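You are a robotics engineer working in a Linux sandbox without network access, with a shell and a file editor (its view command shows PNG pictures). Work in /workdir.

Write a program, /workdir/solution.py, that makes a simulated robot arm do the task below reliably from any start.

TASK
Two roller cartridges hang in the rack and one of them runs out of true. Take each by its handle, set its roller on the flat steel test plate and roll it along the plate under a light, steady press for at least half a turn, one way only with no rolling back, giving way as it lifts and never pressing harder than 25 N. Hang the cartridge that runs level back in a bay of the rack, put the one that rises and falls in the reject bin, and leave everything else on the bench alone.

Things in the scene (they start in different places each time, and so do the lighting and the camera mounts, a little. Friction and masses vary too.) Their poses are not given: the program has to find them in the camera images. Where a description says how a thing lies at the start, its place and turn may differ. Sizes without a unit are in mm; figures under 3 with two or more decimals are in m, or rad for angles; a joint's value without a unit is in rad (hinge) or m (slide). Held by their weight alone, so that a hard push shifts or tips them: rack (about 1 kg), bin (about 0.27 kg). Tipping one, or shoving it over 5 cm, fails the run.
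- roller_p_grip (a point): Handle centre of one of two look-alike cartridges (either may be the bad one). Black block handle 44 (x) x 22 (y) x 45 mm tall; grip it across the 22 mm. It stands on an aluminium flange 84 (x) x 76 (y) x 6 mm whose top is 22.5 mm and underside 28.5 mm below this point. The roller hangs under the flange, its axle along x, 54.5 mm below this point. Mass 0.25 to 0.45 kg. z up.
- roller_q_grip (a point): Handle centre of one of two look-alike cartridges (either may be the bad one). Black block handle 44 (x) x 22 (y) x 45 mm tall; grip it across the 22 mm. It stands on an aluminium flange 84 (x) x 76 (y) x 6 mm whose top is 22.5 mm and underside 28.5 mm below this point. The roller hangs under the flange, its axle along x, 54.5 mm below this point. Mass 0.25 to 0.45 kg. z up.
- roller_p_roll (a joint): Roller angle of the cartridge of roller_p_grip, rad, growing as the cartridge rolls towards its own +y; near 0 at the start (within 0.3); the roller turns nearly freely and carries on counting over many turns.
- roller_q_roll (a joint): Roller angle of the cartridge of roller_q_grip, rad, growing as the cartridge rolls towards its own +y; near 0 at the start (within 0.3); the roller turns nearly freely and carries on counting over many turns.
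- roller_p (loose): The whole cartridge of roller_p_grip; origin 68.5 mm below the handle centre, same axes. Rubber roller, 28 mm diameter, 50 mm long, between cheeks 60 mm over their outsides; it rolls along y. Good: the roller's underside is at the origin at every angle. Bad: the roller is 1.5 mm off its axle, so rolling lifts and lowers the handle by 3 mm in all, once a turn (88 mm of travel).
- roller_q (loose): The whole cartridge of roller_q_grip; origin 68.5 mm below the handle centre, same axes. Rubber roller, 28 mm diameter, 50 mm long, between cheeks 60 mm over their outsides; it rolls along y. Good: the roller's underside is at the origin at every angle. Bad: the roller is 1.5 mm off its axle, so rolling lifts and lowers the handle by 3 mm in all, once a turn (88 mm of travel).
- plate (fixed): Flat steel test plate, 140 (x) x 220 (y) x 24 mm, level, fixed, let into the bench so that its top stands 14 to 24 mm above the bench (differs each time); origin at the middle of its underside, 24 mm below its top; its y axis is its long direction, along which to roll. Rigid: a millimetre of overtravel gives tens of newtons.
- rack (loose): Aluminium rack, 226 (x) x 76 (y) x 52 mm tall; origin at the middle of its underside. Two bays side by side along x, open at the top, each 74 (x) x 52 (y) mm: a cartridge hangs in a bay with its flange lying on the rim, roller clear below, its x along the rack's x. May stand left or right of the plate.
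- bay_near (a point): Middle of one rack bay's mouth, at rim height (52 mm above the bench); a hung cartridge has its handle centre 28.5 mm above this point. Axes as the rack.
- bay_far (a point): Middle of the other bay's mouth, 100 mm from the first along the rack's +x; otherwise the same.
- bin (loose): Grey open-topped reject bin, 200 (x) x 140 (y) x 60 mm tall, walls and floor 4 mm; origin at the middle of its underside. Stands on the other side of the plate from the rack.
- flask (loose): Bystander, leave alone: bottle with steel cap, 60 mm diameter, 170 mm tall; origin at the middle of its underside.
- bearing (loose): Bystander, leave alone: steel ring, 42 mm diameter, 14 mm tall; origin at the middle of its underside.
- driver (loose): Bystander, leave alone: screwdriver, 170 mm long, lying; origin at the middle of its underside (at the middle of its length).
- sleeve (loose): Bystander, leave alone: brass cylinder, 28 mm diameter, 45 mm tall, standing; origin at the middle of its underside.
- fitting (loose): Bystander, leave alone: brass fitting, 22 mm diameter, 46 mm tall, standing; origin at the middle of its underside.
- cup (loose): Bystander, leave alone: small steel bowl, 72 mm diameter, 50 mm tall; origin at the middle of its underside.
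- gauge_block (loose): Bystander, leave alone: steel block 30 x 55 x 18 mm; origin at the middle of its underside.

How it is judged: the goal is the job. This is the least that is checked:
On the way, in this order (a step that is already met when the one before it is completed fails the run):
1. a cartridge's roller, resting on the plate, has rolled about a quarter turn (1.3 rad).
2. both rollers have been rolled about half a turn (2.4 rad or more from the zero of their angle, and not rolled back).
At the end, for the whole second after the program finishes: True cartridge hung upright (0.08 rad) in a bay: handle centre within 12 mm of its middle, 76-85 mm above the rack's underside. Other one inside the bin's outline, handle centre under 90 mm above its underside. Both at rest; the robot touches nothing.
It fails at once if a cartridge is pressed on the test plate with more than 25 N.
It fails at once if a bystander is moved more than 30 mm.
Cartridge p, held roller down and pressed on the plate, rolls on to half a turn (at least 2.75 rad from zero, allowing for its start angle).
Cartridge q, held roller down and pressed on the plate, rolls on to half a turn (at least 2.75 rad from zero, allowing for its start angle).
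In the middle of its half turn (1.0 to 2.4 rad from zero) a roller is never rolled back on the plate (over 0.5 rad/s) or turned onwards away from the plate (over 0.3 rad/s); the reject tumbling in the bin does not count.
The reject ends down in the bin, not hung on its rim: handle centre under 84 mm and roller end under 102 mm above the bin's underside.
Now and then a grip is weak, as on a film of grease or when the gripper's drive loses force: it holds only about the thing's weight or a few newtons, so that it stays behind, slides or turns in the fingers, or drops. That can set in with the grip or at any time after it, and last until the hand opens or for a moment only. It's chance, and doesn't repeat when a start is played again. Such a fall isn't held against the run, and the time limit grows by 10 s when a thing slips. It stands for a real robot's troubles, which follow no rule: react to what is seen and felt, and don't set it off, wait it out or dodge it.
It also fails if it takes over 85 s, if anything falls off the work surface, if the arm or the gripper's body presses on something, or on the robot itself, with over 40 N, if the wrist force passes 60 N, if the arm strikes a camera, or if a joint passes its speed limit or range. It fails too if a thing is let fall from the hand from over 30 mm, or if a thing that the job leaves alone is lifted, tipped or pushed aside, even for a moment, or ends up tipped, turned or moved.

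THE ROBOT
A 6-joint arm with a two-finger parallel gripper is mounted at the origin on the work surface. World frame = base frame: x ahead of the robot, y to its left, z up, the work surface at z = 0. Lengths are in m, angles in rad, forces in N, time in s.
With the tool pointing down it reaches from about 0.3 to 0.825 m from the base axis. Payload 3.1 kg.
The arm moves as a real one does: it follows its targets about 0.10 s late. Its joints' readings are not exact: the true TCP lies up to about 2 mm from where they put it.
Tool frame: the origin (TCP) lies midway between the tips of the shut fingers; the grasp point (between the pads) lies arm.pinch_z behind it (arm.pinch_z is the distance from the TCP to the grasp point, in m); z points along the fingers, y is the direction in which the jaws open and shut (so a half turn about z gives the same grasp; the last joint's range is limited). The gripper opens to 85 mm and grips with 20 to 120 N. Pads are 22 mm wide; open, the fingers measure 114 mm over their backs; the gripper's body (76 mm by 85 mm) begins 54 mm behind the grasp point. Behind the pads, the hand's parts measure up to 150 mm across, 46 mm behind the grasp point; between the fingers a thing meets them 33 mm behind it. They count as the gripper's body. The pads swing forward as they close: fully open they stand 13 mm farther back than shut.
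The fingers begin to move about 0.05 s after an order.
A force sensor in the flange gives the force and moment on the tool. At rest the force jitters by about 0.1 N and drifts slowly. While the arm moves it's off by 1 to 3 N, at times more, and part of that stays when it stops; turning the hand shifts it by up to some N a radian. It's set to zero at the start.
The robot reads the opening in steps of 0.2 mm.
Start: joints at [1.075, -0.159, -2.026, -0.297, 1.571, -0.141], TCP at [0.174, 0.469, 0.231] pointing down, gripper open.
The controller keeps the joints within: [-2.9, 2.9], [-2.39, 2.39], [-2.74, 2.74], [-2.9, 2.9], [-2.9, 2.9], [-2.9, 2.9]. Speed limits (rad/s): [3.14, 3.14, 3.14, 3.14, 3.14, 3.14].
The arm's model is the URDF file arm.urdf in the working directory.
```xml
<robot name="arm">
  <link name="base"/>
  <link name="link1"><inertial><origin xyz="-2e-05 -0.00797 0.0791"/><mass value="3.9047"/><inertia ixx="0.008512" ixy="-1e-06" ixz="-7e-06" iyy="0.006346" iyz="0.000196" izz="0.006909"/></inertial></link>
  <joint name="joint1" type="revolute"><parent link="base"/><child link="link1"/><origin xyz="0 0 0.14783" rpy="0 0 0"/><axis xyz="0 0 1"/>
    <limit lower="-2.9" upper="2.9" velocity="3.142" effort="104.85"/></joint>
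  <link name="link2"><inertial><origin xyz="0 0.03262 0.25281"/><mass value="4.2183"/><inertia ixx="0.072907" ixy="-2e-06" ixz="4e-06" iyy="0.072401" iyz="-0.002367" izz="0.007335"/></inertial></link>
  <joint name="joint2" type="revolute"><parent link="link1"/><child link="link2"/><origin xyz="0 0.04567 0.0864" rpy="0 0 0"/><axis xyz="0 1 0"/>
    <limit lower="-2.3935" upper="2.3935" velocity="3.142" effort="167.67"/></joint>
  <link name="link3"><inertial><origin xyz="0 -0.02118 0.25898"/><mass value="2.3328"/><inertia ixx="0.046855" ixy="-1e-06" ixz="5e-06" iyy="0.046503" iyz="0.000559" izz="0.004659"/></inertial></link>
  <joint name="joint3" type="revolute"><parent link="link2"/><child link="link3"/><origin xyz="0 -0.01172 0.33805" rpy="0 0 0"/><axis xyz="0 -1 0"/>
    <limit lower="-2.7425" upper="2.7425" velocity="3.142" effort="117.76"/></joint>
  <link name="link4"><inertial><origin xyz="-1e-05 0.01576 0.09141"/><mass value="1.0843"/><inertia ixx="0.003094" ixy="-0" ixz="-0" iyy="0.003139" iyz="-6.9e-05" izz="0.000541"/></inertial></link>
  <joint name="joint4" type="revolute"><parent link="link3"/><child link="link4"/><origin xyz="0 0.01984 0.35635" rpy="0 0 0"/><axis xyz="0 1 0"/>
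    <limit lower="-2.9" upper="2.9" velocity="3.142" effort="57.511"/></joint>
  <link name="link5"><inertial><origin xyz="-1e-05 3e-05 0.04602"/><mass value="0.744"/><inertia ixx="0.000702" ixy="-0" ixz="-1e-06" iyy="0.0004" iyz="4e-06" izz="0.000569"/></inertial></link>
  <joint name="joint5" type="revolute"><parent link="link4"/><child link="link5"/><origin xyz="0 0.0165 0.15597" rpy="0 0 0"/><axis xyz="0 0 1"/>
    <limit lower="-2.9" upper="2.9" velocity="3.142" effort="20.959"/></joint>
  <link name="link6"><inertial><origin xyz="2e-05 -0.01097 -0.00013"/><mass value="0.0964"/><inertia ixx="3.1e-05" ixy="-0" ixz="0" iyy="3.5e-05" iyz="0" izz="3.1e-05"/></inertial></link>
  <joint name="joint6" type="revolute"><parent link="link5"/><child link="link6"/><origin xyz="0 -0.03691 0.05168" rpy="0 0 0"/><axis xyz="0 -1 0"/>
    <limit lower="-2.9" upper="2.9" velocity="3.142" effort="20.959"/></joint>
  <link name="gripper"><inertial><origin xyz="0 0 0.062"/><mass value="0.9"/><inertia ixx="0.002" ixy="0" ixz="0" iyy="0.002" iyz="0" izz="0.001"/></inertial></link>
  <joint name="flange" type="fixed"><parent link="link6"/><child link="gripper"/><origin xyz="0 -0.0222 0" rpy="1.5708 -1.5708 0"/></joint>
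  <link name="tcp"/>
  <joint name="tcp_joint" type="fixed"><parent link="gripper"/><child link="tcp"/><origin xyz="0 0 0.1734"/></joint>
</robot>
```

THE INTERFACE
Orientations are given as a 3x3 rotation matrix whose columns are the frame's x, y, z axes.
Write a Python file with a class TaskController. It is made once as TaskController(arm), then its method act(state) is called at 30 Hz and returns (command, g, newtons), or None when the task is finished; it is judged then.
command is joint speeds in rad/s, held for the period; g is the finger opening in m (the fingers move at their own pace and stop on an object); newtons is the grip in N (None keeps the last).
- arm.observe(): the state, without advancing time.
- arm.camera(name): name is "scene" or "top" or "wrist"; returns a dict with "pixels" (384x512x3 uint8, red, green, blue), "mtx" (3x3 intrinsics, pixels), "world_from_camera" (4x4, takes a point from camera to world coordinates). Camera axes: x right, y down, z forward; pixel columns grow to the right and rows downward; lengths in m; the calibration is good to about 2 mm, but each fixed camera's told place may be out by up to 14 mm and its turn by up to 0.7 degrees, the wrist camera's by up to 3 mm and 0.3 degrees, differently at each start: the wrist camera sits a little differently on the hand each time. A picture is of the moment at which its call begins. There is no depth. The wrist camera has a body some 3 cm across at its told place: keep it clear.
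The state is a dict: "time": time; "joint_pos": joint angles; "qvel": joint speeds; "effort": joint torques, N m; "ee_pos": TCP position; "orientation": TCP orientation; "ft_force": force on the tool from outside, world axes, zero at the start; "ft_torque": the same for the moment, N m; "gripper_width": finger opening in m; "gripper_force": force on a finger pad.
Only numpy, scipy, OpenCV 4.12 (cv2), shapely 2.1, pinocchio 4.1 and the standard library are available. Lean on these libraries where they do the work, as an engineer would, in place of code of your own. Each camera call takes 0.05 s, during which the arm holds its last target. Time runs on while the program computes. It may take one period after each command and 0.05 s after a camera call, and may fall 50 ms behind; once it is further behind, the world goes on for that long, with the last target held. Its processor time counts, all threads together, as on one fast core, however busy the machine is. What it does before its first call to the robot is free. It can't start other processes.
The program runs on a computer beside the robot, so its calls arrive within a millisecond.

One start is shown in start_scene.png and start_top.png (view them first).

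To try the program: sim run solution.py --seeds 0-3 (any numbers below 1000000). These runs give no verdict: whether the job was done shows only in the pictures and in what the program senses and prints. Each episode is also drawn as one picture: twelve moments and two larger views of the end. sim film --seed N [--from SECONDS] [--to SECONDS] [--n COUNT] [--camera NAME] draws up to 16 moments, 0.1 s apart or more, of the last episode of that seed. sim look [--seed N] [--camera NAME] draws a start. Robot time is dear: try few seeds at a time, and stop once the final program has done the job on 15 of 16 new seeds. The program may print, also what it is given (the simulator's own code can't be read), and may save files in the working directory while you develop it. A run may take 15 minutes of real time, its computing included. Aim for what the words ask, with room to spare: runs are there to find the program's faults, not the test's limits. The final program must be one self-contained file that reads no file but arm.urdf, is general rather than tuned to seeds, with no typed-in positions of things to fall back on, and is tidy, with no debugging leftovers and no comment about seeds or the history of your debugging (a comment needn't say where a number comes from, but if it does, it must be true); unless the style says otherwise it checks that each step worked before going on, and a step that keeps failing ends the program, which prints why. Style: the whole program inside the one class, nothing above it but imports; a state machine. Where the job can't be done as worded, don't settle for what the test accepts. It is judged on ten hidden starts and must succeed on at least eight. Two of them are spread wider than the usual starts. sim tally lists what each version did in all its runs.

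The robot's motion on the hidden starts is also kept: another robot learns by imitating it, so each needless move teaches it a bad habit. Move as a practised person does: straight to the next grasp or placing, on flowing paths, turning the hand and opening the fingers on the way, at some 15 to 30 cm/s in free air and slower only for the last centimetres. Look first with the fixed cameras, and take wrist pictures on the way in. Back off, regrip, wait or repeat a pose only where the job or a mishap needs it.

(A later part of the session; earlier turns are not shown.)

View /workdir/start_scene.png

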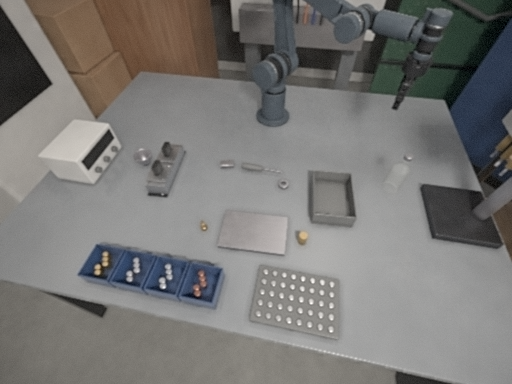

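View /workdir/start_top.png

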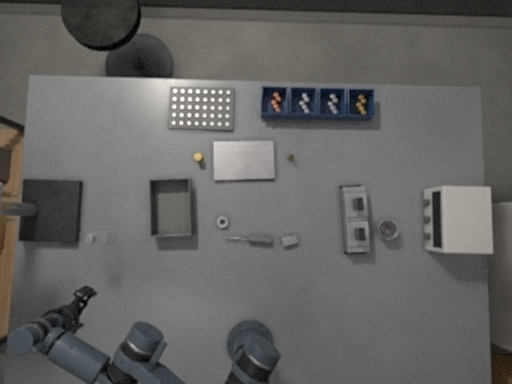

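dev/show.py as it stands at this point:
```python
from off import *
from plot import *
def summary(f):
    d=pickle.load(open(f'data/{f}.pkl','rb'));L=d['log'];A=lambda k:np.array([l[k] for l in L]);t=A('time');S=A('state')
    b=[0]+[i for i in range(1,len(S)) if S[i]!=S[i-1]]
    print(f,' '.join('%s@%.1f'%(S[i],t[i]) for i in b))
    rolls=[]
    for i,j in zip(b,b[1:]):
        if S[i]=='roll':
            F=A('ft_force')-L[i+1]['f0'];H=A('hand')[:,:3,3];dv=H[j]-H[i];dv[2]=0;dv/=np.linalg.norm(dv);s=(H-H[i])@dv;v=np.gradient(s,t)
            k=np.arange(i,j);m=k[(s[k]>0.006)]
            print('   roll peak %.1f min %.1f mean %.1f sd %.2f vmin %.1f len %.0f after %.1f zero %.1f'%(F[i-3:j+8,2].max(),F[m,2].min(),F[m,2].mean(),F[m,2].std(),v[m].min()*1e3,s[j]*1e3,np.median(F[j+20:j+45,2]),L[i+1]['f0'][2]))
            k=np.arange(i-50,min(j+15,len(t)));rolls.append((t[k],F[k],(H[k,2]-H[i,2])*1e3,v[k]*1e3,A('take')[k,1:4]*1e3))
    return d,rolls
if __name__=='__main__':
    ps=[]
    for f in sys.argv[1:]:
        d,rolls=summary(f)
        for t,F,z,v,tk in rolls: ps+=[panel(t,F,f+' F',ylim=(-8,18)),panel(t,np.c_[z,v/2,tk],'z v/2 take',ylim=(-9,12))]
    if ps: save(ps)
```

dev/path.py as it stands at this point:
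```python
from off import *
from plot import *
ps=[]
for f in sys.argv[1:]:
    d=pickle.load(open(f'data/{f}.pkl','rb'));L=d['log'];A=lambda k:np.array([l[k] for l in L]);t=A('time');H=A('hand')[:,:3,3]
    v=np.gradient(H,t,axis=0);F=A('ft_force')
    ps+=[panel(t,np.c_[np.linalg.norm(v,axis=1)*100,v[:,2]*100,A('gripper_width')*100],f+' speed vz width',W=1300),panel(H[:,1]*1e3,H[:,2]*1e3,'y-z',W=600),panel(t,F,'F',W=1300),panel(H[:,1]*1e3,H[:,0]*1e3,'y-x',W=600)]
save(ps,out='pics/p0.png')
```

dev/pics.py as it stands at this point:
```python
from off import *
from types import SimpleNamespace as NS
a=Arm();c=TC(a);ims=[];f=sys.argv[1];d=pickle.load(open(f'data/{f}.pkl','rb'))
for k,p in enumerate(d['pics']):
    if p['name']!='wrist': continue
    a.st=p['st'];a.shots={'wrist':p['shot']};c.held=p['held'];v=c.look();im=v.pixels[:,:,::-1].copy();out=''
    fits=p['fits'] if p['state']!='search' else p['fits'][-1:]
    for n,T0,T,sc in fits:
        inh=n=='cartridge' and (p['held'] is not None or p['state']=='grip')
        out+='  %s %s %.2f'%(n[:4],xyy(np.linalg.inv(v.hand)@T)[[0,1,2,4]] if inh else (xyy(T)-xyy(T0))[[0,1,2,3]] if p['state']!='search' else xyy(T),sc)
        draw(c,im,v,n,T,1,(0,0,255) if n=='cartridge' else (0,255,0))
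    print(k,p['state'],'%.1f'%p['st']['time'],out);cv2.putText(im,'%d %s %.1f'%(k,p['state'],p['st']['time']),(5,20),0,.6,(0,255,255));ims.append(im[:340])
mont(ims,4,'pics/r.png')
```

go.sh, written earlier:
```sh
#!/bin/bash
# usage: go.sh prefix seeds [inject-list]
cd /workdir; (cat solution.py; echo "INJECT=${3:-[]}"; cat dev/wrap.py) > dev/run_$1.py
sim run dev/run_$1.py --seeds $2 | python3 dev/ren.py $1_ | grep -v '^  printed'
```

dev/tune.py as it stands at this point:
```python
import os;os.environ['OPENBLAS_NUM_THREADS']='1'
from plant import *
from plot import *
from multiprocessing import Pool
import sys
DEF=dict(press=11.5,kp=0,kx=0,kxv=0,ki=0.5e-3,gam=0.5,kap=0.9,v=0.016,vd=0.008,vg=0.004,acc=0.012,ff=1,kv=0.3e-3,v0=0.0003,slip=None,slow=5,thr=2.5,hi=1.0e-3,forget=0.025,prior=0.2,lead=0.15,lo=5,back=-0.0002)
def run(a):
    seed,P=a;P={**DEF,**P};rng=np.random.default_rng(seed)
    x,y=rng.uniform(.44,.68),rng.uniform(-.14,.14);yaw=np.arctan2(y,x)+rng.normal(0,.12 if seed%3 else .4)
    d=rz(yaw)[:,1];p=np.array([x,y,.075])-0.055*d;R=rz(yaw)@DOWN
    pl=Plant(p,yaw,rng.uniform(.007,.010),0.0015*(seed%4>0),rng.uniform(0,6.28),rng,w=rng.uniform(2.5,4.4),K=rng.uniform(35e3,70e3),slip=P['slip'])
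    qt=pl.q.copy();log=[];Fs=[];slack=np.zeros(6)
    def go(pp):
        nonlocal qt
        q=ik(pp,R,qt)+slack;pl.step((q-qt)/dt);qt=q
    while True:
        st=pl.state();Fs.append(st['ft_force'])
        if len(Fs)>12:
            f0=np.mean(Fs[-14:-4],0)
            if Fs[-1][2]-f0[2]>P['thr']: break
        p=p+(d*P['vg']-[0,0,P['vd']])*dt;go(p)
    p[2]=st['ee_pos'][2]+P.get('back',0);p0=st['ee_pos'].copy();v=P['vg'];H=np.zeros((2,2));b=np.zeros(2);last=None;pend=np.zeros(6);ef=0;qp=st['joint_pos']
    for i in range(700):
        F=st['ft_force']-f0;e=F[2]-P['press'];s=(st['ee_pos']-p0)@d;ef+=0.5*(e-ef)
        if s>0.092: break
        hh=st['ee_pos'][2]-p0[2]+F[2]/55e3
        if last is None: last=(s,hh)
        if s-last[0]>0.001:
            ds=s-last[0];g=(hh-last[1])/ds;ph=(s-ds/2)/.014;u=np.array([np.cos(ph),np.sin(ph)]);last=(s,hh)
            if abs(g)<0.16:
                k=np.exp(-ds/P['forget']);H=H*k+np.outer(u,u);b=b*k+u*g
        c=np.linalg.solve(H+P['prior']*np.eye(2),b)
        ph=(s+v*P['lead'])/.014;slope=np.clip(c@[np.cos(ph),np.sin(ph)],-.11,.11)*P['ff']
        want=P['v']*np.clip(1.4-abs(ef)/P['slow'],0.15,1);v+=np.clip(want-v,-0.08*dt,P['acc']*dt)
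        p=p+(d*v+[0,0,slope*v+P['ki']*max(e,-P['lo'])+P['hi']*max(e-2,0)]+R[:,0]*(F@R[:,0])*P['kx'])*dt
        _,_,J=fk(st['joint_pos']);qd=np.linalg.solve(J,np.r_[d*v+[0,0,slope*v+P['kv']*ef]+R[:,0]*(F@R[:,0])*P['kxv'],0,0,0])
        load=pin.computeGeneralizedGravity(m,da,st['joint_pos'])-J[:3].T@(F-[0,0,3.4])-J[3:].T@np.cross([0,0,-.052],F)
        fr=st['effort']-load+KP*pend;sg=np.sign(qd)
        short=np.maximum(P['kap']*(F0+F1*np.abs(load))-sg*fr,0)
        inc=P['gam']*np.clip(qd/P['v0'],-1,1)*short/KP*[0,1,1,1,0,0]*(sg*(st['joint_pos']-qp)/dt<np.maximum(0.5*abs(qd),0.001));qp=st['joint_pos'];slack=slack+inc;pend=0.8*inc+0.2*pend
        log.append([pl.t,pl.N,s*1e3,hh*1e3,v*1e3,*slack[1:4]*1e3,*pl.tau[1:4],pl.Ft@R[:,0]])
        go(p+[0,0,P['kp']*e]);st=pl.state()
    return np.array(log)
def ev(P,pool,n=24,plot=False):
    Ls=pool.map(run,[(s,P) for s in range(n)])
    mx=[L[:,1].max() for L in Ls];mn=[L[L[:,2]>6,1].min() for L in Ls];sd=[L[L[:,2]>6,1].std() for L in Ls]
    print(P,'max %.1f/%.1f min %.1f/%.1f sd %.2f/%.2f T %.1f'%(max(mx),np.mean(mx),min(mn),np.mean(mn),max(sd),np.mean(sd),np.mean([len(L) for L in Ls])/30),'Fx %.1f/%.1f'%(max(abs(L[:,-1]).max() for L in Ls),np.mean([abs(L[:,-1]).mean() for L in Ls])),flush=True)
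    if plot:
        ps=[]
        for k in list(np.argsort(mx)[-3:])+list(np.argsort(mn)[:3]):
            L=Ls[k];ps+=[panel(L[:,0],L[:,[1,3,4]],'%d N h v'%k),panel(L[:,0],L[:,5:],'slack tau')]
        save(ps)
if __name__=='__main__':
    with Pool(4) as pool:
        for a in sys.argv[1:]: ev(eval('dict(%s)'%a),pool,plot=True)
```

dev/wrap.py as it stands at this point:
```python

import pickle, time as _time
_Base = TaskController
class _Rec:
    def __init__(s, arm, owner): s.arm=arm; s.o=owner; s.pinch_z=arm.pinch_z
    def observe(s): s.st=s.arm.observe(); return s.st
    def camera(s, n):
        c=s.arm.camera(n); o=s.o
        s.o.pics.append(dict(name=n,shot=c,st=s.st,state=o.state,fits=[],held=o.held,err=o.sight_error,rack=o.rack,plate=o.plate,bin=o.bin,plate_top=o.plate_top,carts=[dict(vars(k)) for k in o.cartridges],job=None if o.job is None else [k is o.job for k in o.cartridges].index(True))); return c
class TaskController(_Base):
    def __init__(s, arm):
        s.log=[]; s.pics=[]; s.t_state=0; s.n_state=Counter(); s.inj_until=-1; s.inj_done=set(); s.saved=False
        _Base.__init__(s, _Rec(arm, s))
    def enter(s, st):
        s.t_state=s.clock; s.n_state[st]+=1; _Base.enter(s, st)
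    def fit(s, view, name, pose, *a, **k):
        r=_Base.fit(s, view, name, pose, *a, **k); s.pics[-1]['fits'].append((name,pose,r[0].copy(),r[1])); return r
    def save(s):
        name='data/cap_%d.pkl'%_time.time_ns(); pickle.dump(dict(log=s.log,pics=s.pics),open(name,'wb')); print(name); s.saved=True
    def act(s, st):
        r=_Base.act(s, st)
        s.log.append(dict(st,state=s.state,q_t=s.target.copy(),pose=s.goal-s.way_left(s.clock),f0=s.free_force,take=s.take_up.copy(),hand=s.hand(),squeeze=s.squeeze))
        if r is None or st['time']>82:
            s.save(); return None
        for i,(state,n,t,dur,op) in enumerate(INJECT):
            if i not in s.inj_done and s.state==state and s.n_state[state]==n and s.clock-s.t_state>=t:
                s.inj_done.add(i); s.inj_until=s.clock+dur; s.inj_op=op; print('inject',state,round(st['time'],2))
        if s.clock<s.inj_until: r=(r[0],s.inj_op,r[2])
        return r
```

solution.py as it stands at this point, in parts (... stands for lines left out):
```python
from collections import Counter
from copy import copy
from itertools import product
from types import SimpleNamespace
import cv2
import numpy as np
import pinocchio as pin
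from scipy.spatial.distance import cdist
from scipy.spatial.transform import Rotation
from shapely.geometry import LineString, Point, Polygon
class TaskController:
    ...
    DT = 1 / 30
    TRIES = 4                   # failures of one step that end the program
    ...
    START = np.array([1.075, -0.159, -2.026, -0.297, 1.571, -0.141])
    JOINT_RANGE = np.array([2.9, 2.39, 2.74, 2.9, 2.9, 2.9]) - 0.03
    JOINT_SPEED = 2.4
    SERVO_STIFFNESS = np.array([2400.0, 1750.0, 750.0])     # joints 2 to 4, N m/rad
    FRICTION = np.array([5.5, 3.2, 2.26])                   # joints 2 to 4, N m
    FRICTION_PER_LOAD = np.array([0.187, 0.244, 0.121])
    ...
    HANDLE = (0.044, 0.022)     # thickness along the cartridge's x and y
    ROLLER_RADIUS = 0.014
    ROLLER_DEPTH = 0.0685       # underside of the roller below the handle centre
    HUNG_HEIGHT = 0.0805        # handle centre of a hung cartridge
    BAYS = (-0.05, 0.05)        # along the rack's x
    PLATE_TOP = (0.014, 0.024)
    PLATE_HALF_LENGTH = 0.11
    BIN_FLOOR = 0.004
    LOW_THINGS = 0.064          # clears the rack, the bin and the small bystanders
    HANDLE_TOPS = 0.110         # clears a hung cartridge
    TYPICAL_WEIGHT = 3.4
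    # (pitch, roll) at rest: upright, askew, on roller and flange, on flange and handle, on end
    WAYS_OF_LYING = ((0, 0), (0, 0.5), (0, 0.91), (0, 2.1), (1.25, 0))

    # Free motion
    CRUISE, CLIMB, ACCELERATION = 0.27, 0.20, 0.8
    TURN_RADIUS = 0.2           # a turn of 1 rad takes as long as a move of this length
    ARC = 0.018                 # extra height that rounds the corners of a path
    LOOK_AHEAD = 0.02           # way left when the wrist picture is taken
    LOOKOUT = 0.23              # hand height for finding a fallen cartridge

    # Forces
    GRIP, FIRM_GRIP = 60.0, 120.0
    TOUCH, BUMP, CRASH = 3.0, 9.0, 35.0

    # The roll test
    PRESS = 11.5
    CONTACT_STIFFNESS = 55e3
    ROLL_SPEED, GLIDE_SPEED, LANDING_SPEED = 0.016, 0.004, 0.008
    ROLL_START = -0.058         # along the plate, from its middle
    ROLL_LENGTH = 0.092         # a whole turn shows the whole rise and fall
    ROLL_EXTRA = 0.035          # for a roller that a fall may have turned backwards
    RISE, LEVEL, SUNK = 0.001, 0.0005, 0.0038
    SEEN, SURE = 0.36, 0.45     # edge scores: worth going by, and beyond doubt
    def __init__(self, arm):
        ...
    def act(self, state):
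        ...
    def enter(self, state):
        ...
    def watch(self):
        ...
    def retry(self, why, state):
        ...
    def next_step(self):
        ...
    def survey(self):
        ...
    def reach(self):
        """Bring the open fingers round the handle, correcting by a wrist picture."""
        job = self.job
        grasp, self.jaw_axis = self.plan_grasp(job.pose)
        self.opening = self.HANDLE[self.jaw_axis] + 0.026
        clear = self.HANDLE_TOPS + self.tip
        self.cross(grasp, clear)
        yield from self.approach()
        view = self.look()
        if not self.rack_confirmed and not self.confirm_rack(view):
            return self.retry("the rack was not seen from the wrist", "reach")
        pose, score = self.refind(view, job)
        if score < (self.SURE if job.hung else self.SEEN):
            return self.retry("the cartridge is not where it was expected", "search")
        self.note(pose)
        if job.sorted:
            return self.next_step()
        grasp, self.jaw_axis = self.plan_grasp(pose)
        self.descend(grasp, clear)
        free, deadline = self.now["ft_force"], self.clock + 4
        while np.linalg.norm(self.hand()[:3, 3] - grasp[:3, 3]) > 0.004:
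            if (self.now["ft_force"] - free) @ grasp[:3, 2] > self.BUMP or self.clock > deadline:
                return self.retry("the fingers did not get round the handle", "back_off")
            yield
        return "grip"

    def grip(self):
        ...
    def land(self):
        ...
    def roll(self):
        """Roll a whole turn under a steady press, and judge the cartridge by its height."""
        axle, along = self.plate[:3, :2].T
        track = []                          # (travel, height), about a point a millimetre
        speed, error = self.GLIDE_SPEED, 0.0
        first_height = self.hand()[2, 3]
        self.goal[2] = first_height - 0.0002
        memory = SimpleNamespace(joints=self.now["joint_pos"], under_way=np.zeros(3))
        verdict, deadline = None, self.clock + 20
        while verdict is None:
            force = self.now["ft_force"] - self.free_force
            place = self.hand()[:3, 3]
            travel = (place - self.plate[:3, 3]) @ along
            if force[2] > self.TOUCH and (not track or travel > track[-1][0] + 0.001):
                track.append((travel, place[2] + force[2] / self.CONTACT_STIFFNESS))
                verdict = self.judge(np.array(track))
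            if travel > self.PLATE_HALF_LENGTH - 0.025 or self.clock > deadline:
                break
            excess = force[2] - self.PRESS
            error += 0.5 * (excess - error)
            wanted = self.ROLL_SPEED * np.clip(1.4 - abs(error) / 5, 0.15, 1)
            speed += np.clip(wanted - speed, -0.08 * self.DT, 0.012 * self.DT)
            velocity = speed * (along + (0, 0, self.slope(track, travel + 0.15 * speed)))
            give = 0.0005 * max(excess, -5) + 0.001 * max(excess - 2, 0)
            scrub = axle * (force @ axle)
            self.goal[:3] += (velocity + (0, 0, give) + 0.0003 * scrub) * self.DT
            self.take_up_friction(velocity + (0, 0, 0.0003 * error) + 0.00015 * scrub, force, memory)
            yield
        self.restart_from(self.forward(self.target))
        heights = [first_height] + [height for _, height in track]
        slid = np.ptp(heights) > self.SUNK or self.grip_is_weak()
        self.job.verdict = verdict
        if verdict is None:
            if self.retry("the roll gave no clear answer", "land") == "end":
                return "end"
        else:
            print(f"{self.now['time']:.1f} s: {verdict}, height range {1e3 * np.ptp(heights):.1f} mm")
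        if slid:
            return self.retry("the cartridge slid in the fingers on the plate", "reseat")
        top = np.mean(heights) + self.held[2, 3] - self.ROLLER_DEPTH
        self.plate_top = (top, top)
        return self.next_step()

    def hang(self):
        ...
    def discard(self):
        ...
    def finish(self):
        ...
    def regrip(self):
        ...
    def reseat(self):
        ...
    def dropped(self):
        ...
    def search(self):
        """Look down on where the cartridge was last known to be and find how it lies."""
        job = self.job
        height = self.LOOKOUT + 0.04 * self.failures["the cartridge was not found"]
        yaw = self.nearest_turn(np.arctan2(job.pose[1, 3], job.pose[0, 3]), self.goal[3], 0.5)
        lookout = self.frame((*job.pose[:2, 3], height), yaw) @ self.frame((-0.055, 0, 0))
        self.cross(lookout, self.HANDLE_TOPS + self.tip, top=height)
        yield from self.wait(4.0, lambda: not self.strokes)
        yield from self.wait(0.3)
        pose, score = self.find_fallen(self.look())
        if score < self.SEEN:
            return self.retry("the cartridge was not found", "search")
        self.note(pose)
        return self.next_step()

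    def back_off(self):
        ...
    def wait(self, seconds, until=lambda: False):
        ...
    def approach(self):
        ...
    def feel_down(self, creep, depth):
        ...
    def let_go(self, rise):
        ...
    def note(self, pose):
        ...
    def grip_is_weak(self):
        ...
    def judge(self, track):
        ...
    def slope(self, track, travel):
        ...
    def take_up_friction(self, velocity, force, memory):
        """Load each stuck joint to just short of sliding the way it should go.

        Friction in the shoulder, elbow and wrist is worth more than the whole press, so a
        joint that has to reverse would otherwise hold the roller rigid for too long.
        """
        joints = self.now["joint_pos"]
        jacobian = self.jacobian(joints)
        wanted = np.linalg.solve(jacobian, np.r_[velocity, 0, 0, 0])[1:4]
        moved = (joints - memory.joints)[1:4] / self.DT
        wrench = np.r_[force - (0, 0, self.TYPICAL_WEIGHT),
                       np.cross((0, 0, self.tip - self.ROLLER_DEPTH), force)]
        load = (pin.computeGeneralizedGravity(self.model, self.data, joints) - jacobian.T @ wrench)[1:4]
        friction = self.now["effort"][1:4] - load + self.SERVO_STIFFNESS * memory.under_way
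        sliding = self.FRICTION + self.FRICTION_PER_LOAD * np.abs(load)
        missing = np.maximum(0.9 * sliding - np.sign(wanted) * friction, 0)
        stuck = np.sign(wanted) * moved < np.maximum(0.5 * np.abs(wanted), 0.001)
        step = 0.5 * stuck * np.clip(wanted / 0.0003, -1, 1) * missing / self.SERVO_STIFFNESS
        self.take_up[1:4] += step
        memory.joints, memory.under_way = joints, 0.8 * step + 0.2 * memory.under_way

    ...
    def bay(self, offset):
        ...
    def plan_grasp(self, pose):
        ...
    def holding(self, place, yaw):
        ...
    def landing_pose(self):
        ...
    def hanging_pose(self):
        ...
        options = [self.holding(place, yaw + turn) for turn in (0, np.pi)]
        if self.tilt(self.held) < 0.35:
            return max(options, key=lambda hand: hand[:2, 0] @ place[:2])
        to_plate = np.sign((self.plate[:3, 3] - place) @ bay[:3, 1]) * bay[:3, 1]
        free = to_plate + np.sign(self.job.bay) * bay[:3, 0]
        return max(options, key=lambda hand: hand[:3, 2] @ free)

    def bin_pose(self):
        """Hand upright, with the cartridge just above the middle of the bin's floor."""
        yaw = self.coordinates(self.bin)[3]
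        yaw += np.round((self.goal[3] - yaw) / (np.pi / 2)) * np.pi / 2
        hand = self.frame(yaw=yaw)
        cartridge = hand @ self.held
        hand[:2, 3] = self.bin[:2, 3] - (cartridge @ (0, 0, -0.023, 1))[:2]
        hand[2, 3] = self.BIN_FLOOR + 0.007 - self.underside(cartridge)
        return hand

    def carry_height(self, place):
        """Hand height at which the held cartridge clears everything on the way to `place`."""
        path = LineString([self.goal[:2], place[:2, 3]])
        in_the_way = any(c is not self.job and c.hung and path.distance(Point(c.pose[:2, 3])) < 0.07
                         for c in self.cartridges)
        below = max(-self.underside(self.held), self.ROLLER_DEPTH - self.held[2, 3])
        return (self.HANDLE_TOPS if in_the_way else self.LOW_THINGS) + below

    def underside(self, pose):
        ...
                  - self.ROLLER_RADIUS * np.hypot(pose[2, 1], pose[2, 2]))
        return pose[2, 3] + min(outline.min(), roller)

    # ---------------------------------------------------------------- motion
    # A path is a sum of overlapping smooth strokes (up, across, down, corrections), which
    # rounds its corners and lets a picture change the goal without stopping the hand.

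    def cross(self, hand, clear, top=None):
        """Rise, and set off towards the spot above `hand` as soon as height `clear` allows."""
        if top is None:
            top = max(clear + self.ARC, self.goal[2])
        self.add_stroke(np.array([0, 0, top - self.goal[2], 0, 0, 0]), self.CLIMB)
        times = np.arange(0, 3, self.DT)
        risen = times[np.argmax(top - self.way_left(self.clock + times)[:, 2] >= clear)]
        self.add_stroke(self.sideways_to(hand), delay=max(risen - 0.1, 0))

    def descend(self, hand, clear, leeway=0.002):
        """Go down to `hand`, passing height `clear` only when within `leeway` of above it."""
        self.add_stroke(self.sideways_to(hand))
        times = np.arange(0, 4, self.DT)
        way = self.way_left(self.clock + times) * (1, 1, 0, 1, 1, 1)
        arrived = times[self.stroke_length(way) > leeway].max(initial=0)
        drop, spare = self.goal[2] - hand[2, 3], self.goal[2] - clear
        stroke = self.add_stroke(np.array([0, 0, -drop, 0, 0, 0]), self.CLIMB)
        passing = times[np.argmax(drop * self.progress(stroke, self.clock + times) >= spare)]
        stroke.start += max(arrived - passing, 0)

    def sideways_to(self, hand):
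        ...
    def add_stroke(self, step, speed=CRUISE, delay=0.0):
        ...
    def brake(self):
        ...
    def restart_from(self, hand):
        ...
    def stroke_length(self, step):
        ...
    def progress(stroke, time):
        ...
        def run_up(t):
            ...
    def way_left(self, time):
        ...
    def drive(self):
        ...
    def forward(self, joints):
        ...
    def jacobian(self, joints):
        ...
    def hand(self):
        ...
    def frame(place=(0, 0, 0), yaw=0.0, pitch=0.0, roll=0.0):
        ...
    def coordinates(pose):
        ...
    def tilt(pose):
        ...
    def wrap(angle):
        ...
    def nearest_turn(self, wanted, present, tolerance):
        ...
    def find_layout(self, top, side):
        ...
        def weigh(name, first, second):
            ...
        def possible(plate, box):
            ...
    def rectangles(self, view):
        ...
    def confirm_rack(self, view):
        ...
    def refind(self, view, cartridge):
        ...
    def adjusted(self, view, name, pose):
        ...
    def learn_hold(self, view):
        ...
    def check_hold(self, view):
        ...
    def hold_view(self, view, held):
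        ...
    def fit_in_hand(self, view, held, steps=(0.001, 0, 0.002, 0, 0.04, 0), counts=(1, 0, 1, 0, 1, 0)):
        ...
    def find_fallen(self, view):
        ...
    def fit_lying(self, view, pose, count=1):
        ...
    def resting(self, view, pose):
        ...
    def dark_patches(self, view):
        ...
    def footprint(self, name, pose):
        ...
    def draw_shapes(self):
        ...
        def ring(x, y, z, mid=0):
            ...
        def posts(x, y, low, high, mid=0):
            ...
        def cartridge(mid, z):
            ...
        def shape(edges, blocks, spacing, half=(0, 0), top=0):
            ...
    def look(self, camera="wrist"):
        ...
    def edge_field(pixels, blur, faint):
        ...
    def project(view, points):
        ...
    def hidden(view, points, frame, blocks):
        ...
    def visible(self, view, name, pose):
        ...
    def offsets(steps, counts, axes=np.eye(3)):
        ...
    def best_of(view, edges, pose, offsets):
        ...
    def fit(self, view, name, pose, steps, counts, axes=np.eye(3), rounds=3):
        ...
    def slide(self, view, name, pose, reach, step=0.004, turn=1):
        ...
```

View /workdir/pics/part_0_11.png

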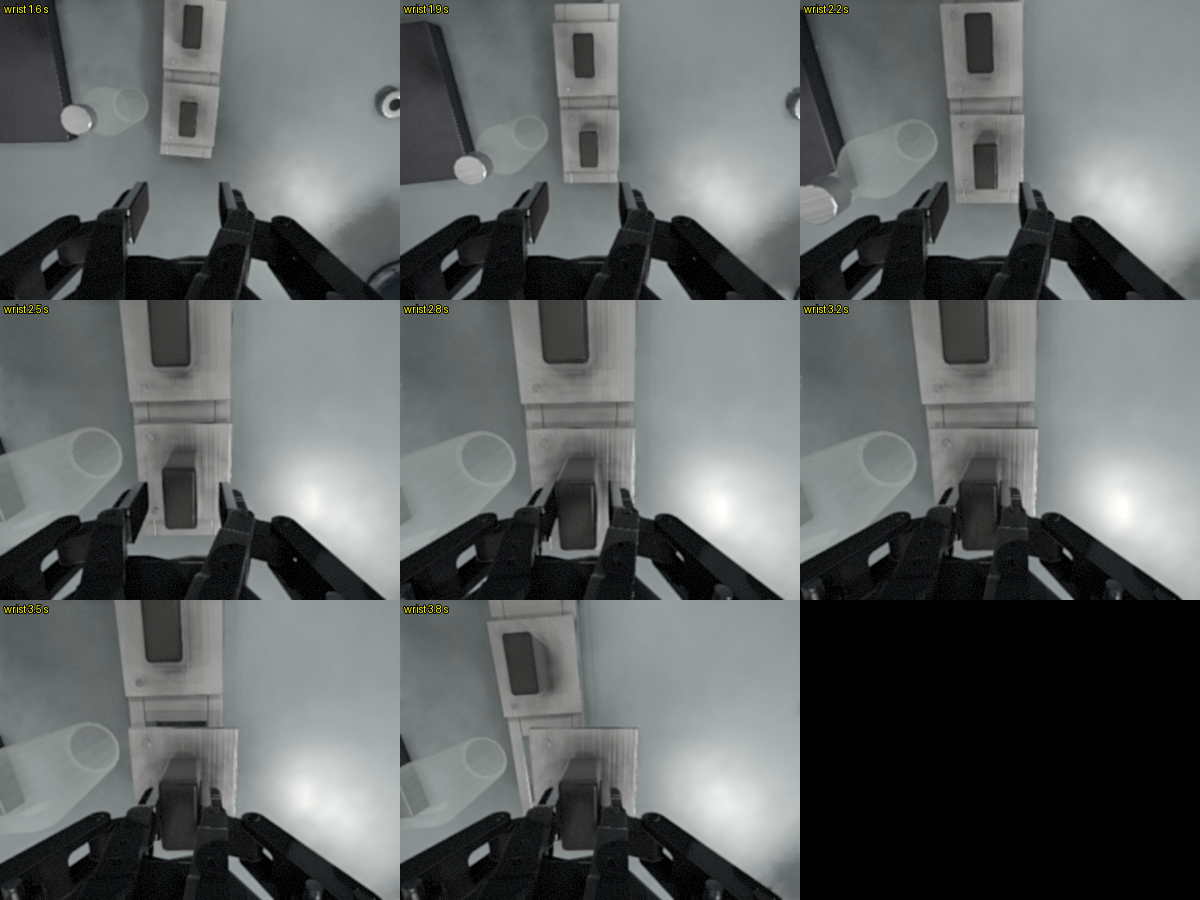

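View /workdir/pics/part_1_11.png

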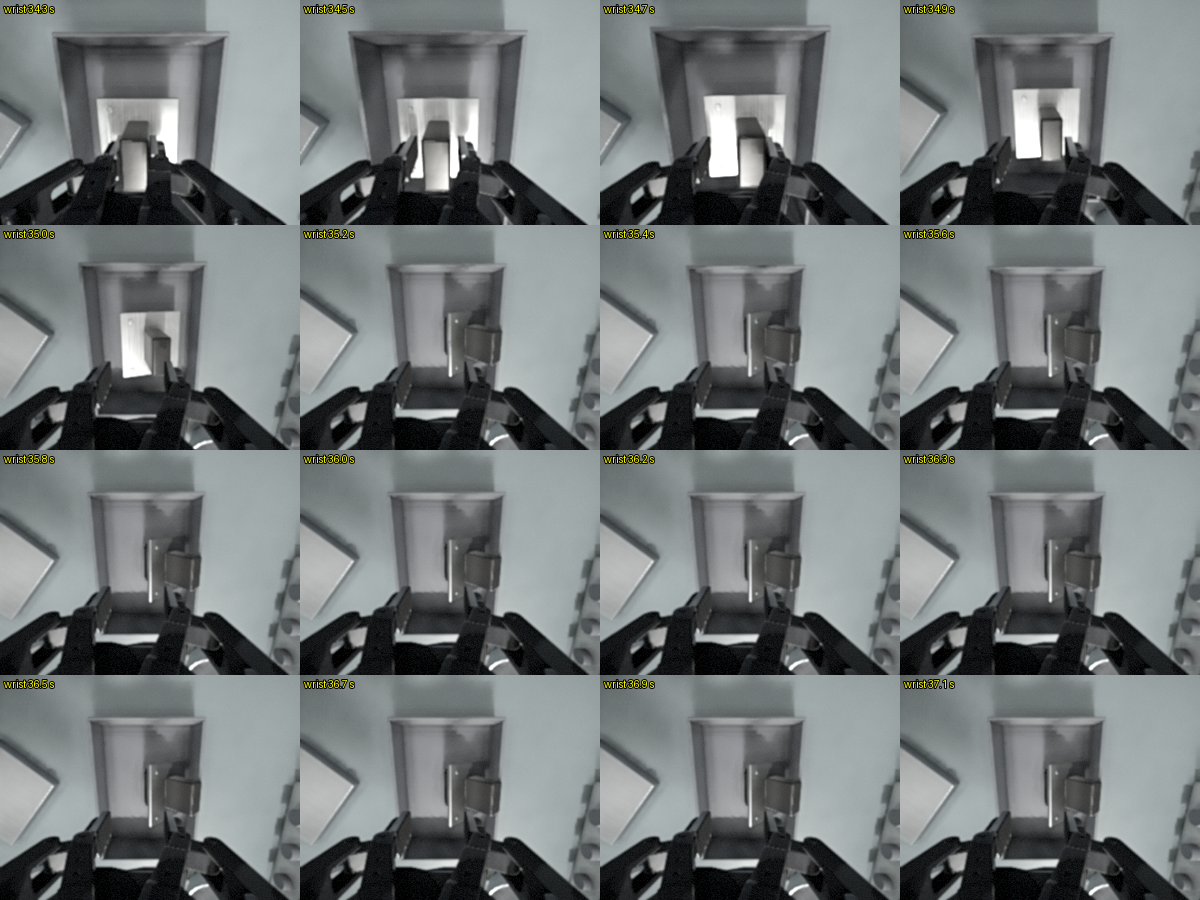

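```bash
cd /workdir; python3 - <<'E'
s=open('dev/tune.py').read()
s=s.replace("kx=0,kxv=0,","kx=.3e-3,kxv=.15e-3,gate=0,bleed=1,vmin=0.15,")
s=s.replace("slack=slack+inc;","on=np.linalg.norm(F-[0,0,3.4])>P['gate'] and F[2]>P['gate'];inc=inc*on;slack=slack*(1 if on else P['bleed'])+inc;")
s=s.replace("0.15,1);v+=","P['vmin'],1);v+=")
s=s.replace("mn=[L[L[:,2]>6,1].min() for L in Ls]","mn=[L[5:,1].min() for L in Ls]")
s=s.replace("n=24","n=36").replace(".12 if seed%3 else .4",".12 if seed%3==0 else .45")
open('dev/tune.py','w').write(s)
E
time python3 dev/tune.py "" "gate=5" "gate=5,bleed=0.85" "gate=5,bleed=0.85,back=-0.0007" "gate=5,bleed=0.85,back=-0.0012" "gate=5,bleed=0.85,back=-0.0007,lo=9" "gate=5,bleed=0.85,back=-0.0007,lo=9,ki=0.7e-3" "gate=5.5,bleed=0.85,back=-0.0007,lo=9,kx=0.15e-3,kxv=0.1e-3" "gate=5,bleed=0.85,back=-0.0007,lo=9,slip=3.5"  "gate=5,bleed=0.85,back=-0.0007,lo=5,slip=3.5" "gate=5,bleed=0.85,back=-0.0007,lo=9"
```

View /workdir/pics/p.png

```text
{} max 16.1/12.8 min 0.0/5.7 sd 0.96/0.59 T 6.4 Fx 6.4/0.9
{'gate': 5} max 16.1/13.0 min 1.2/6.1 sd 1.65/0.54 T 6.4 Fx 6.6/0.8
{'gate': 5, 'bleed': 0.85} max 16.1/13.1 min 1.2/6.1 sd 1.14/0.52 T 6.4 Fx 6.6/0.8
{'gate': 5, 'bleed': 0.85, 'back': -0.0007} max 16.0/13.0 min 5.1/7.2 sd 1.05/0.54 T 6.3 Fx 7.1/0.8
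{'gate': 5, 'bleed': 0.85, 'back': -0.0012} max 17.3/13.6 min 5.5/8.3 sd 0.97/0.54 T 6.3 Fx 10.3/0.9
{'gate': 5, 'bleed': 0.85, 'back': -0.0007, 'lo': 9} max 15.5/13.0 min 5.3/7.5 sd 0.96/0.53 T 6.3 Fx 7.2/0.9
{'gate': 5, 'bleed': 0.85, 'back': -0.0007, 'lo': 9, 'ki': 0.0007} max 15.9/13.2 min 6.3/8.0 sd 0.97/0.51 T 6.3 Fx 7.5/0.9
{'gate': 5.5, 'bleed': 0.85, 'back': -0.0007, 'lo': 9, 'kx': 0.00015, 'kxv': 0.0001} max 15.3/12.9 min 5.3/7.5 sd 0.89/0.52 T 6.3 Fx 8.2/1.2
{'gate': 5, 'bleed': 0.85, 'back': -0.0007, 'lo': 9, 'slip': 3.5} max 17.4/13.7 min 4.6/6.2 sd 2.45/1.94 T 7.3 Fx 7.2/1.4
{'gate': 5, 'bleed': 0.85, 'back': -0.0007, 'lo': 5, 'slip': 3.5} max 17.2/13.7 min 4.6/6.0 sd 2.53/1.96 T 7.3 Fx 7.1/1.4
{'gate': 5, 'bleed': 0.85, 'back': -0.0007, 'lo': 9} max 15.5/13.0 min 5.3/7.5 sd 0.96/0.53 T 6.3 Fx 7.2/0.9

real	0m45.888s
user	2m41.867s
sys	0m0.198s
```

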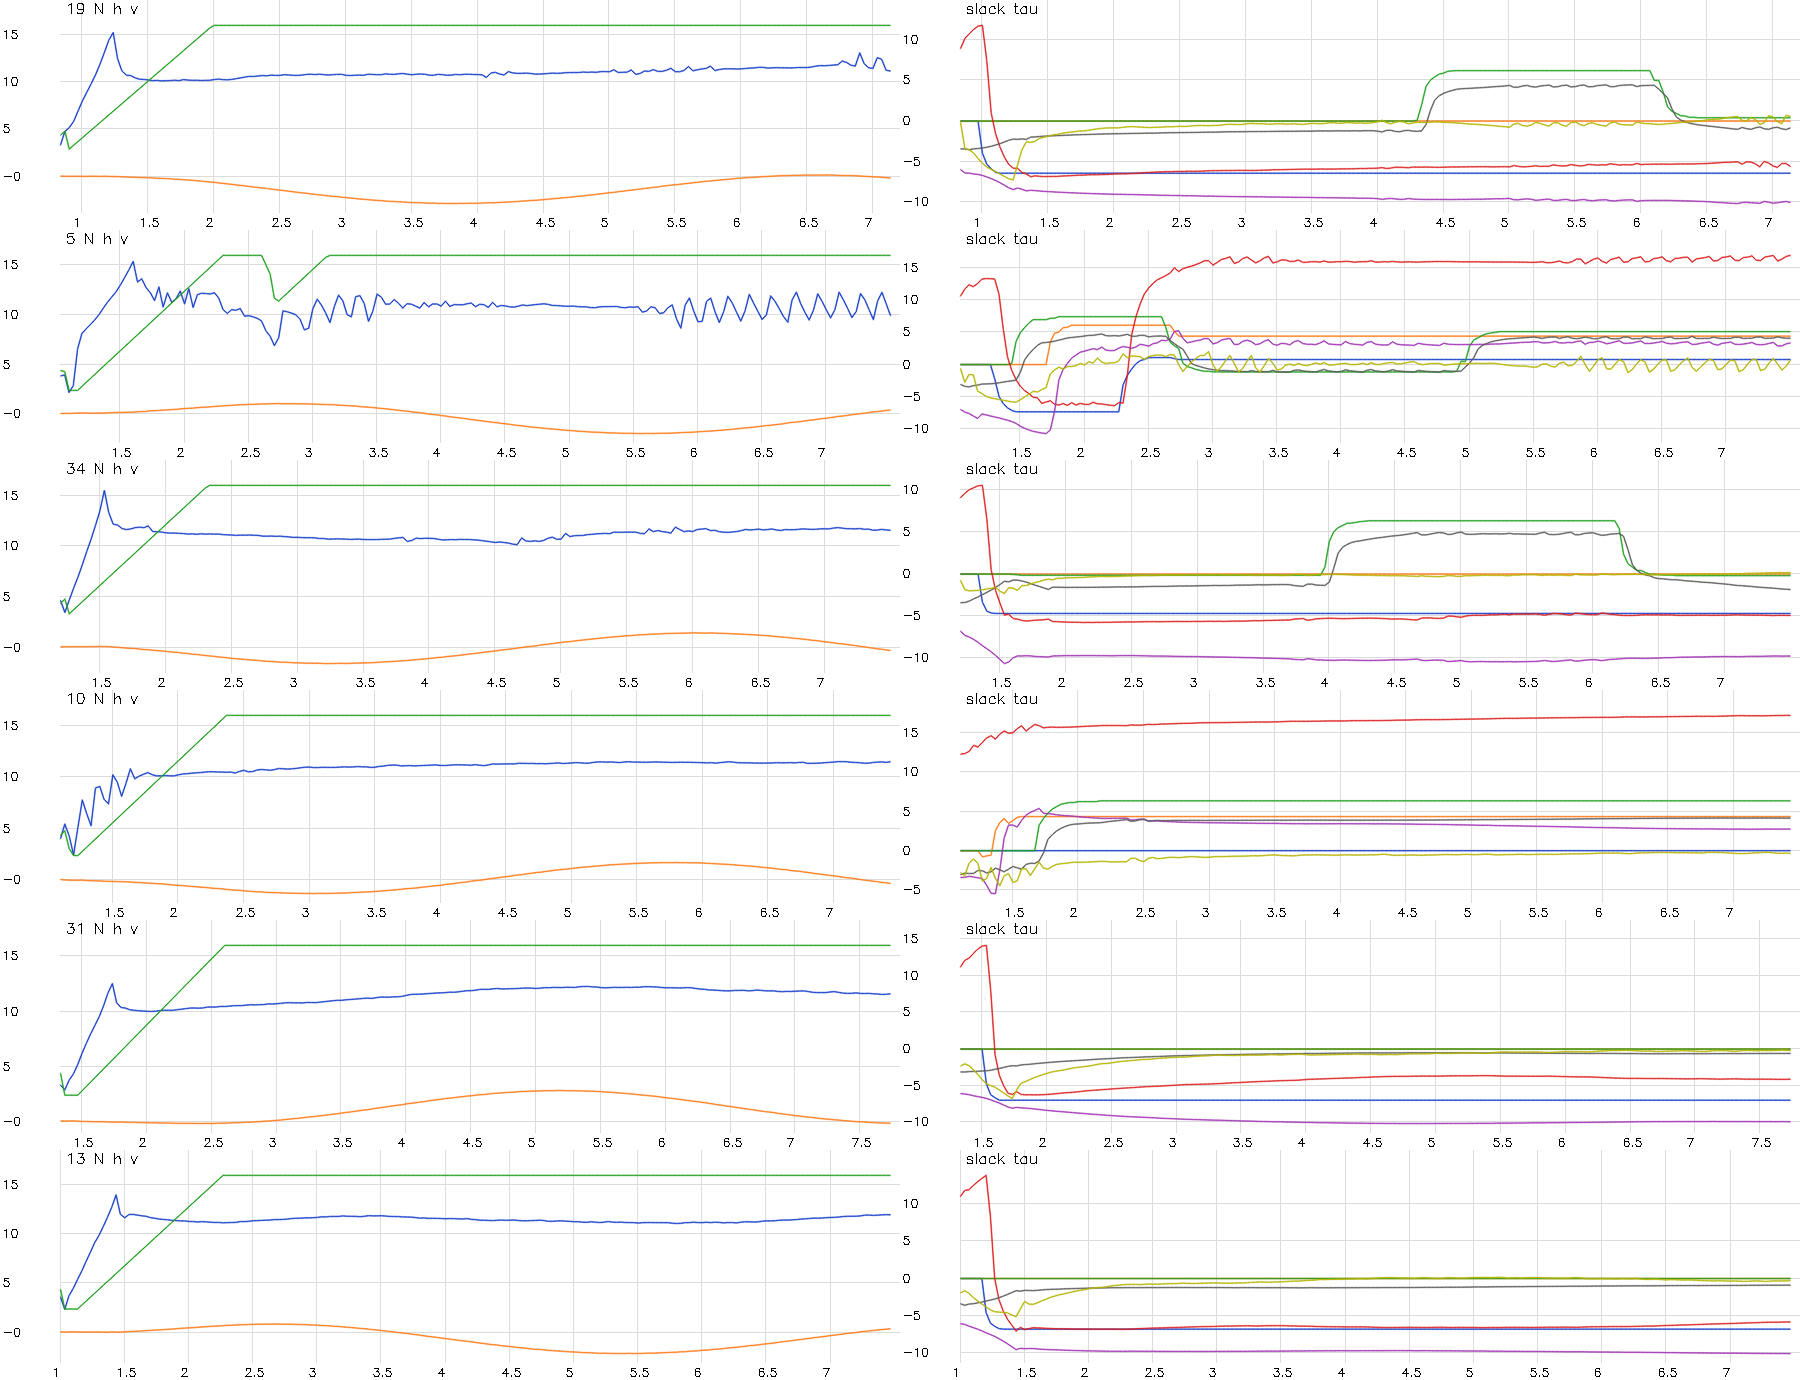

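```bash
cd /workdir; python3 - <<'E'
s=open('solution.py').read()
def rep(a,b):
    global s
    assert s.count(a)==1,(a,s.count(a));s=s.replace(a,b)
rep("        self.goal[2] = first_height - 0.0002\n","")
rep("0.0005 * max(excess, -5) + 0.001 * max(excess - 2, 0)","0.0006 * max(excess, -8) + 0.001 * max(excess - 2, 0)")
rep("+ 0.0003 * scrub","+ 0.0002 * scrub");rep("+ 0.00015 * scrub","+ 0.0001 * scrub")
rep("""        load = (pin.computeGeneralizedGravity""","""        if min(force[2], np.linalg.norm(wrench[:3])) < 5:   # the drives see to it when lightly loaded
            self.take_up *= 0.85
            memory.joints, memory.under_way = joints, np.zeros(3)
            return
        load = (pin.computeGeneralizedGravity""")
rep("""        self.plate_top = (top, top)
""","""        self.plate_top = (top, top)
        self.add_stroke(np.r_[0.007 * along, 0, 0, 0], self.ROLL_SPEED)     # roll on while lifting off
""")
a=s.index("    def cross(");b=s.index("    def descend(")
s=s[:a]+'''    def cross(self, hand, clear, arrive=None):
        """Arc over to the spot above `hand`, never below height `clear` on the way."""
        arrive = clear + 0.004 if arrive is None else arrive
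        top = max(clear + self.ARC, self.goal[2], arrive)
        self.add_stroke(np.array([0, 0, top - self.goal[2], 0, 0, 0]), self.CLIMB)
        times = np.arange(0, 3, self.DT)
        risen = times[np.argmax(top - self.way_left(self.clock + times)[:, 2] >= clear)]
        across = self.add_stroke(self.sideways_to(hand), delay=max(risen - 0.1, 0))
        sink = self.add_stroke(np.array([0, 0, arrive - top, 0, 0, 0]), self.CLIMB)
        sink.start = max(across.start + across.span + across.ramp - sink.span - sink.ramp - 0.07,
                         across.start + 0.25)

'''+s[b:]
rep("self.HANDLE_TOPS + self.tip, top=height)","self.HANDLE_TOPS + self.tip, height)")
rep("""        self.cross(grasp, clear)
""","""        self.cross(grasp, clear, None if self.rack_confirmed else self.FIRST_LOOK)
""")
rep("""    LOOKOUT = 0.23 ""","""    FIRST_LOOK = 0.205          # hand height for the first look at the rack, above the flask
    LOOKOUT = 0.23 """)
rep("ARC = 0.018 ","ARC = 0.028 ")
a=s.index("    def bin_pose(");b=s.index("    def carry_height(")
s=s[:a]+'''    def bin_pose(self):
        """Just above the middle of the bin's floor, leaning so that it lies down clear of the walls."""
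        yaw = self.coordinates(self.bin)[3]
        yaw += np.round((self.goal[3] - yaw) / (np.pi / 2)) * np.pi / 2
        to_plate = np.sign((self.plate - self.bin)[:3, 3] @ self.frame(yaw=yaw)[:3, 1])
        upright = self.tilt(self.held) < 0.35
        hand = self.frame(yaw=yaw, roll=-0.3 * to_plate * upright)
        cartridge = hand @ self.held
        hand[:2, 3] = self.bin[:2, 3] - (cartridge @ (0, 0, -0.005 if upright else -0.023, 1))[:2]
        hand[2, 3] = self.BIN_FLOOR + 0.007 - self.underside(cartridge)
        return hand

'''+s[b:]
rep("""        self.goal = self.goal + self.coordinates(self.forward(self.target + self.take_up)) \\
            - self.coordinates(self.forward(self.target))
""","")
open('solution.py','w').write(s)
s=open('dev/wrap.py').read()
s=s.replace("        if s.clock<s.inj_until: r","        if r[1]>0.025 or (s.clock<s.inj_until and s.inj_op<0.023 and s.state not in('roll','land')and st['gripper_force']<0.01): s.inj_until=-1\n        if s.clock<s.inj_until: r")
open('dev/wrap.py','w').write(s)
E
dev/go.sh d 11 "[('roll',1,2.0,8,0.0218),('roll',2,1.5,8,0.0220)]"; python3 dev/show.py d_11; python3 dev/path.py d_11; python3 dev/pics.py d_11
```

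View /workdir/pics/p.png

View /workdir/pics/p0.png

```text
seed 11: ran (40.05 s, 0.3 s of it while the program computed)
  peaks (forces smoothed over 0.04 s; joint_speed as a share of its limit): {'wrist_N': 10.86, 'joint_speed': 0.33}
    3.5 s: the cartridge stayed behind in its bay
    inject roll 11.12
    15.4 s: true, height range 0.4 mm
    15.4 s: the cartridge slid in the fingers on the plate
    inject roll 27.38
    33.9 s: reject, height range 11.0 mm
    33.9 s: the cartridge slid in the fingers on the plate
    Done.
seed 11 drawn, picture: /workdir/pics/film_39_11.png
1 run
d_11 survey@0.0 reach@0.4 grip@2.5 land@2.9 dropped@3.4 reach@3.5 grip@4.5 land@4.8 roll@9.1 reseat@15.4 hang@16.2 reach@20.1 grip@21.2 land@21.6 roll@25.9 reseat@33.9 discard@34.8 finish@37.8 end@38.8
   roll peak 12.4 min 8.6 mean 11.2 sd 0.48 vmin 10.4 len 93 after 0.3 zero -2.7
   roll peak 12.9 min 3.7 mean 9.4 sd 2.77 vmin 2.1 len 94 after -0.6 zero -1.9
2 reach 1.5   load [15.   0.   0.   0.6] 0.65  cart [-0.5 -0.5  0.  -1.1] 0.62
3 grip 2.9   cart [-1.2 -0.4 -1.3 -0. ] 0.46  cart [-1.9 -0.4 -5.3  1.1] 0.56
4 reach 3.9   cart [-5.5 -8.5  0.  -1.1] 0.59
5 grip 4.8   cart [-1.1 -1.1 -0.9  0. ] 0.44  cart [-1.4 -1.1 -4.7  1.2] 0.54
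6 land 7.5   cart [-1.4 -1.1 -4.7  1.2] 0.14  cart [ 1.3 -1.1 -4.2  0.6] 0.51  cart [ 1.3 -1.1 -4.3  0.5] 0.51  plat [-0.7 -2.2  0.   0. ] 0.67
7 reseat 16.2   cart [ 1.3 -1.1 -4.2  0.6] 0.21  cart [ 2.8 -1.1 -6.7  0.6] 0.54  cart [ 3.1 -1.1 -6.   0.6] 0.54
8 hang 18.7   cart [ 2.8 -1.1 -6.7  0.6] 0.53  cart [ 2.3 -1.1 -7.4  0.3] 0.54  cart [ 2.3 -1.1 -7.4  0.6] 0.54
9 hang 20.1   cart [1.5 1.  0.  0. ] 0.60
10 reach 20.6   cart [-1.  -1.5  0.   1.1] 0.59
11 grip 21.6   cart [-2.6 -0.2 -1.3  0.1] 0.44  cart [-3.  -0.2 -5.3  1.5] 0.55
12 land 24.2   cart [-3.  -0.2 -5.3  1.5] 0.47  cart [-2.5 -0.2 -4.8  1. ] 0.49  cart [-2.5 -0.2 -4.5  0.8] 0.48  plat [-0.7  0.   0.   0. ] 0.69
13 reseat 34.8   cart [-3.  -0.2 -5.3  1.5] 0.27  cart [-0.3 -0.2  0.2  1. ] 0.48  cart [-0.2 -0.2  0.4  0.8] 0.48
14 discard 36.3   cart [-0.3 -0.2  0.2  1. ] 0.55  cart [ 1.  -0.2  5.   3.5] 0.57  cart [ 0.7 -0.2  3.6  3.1] 0.56  bin [-6.  -3.8  0.  -1.7] 0.61
```

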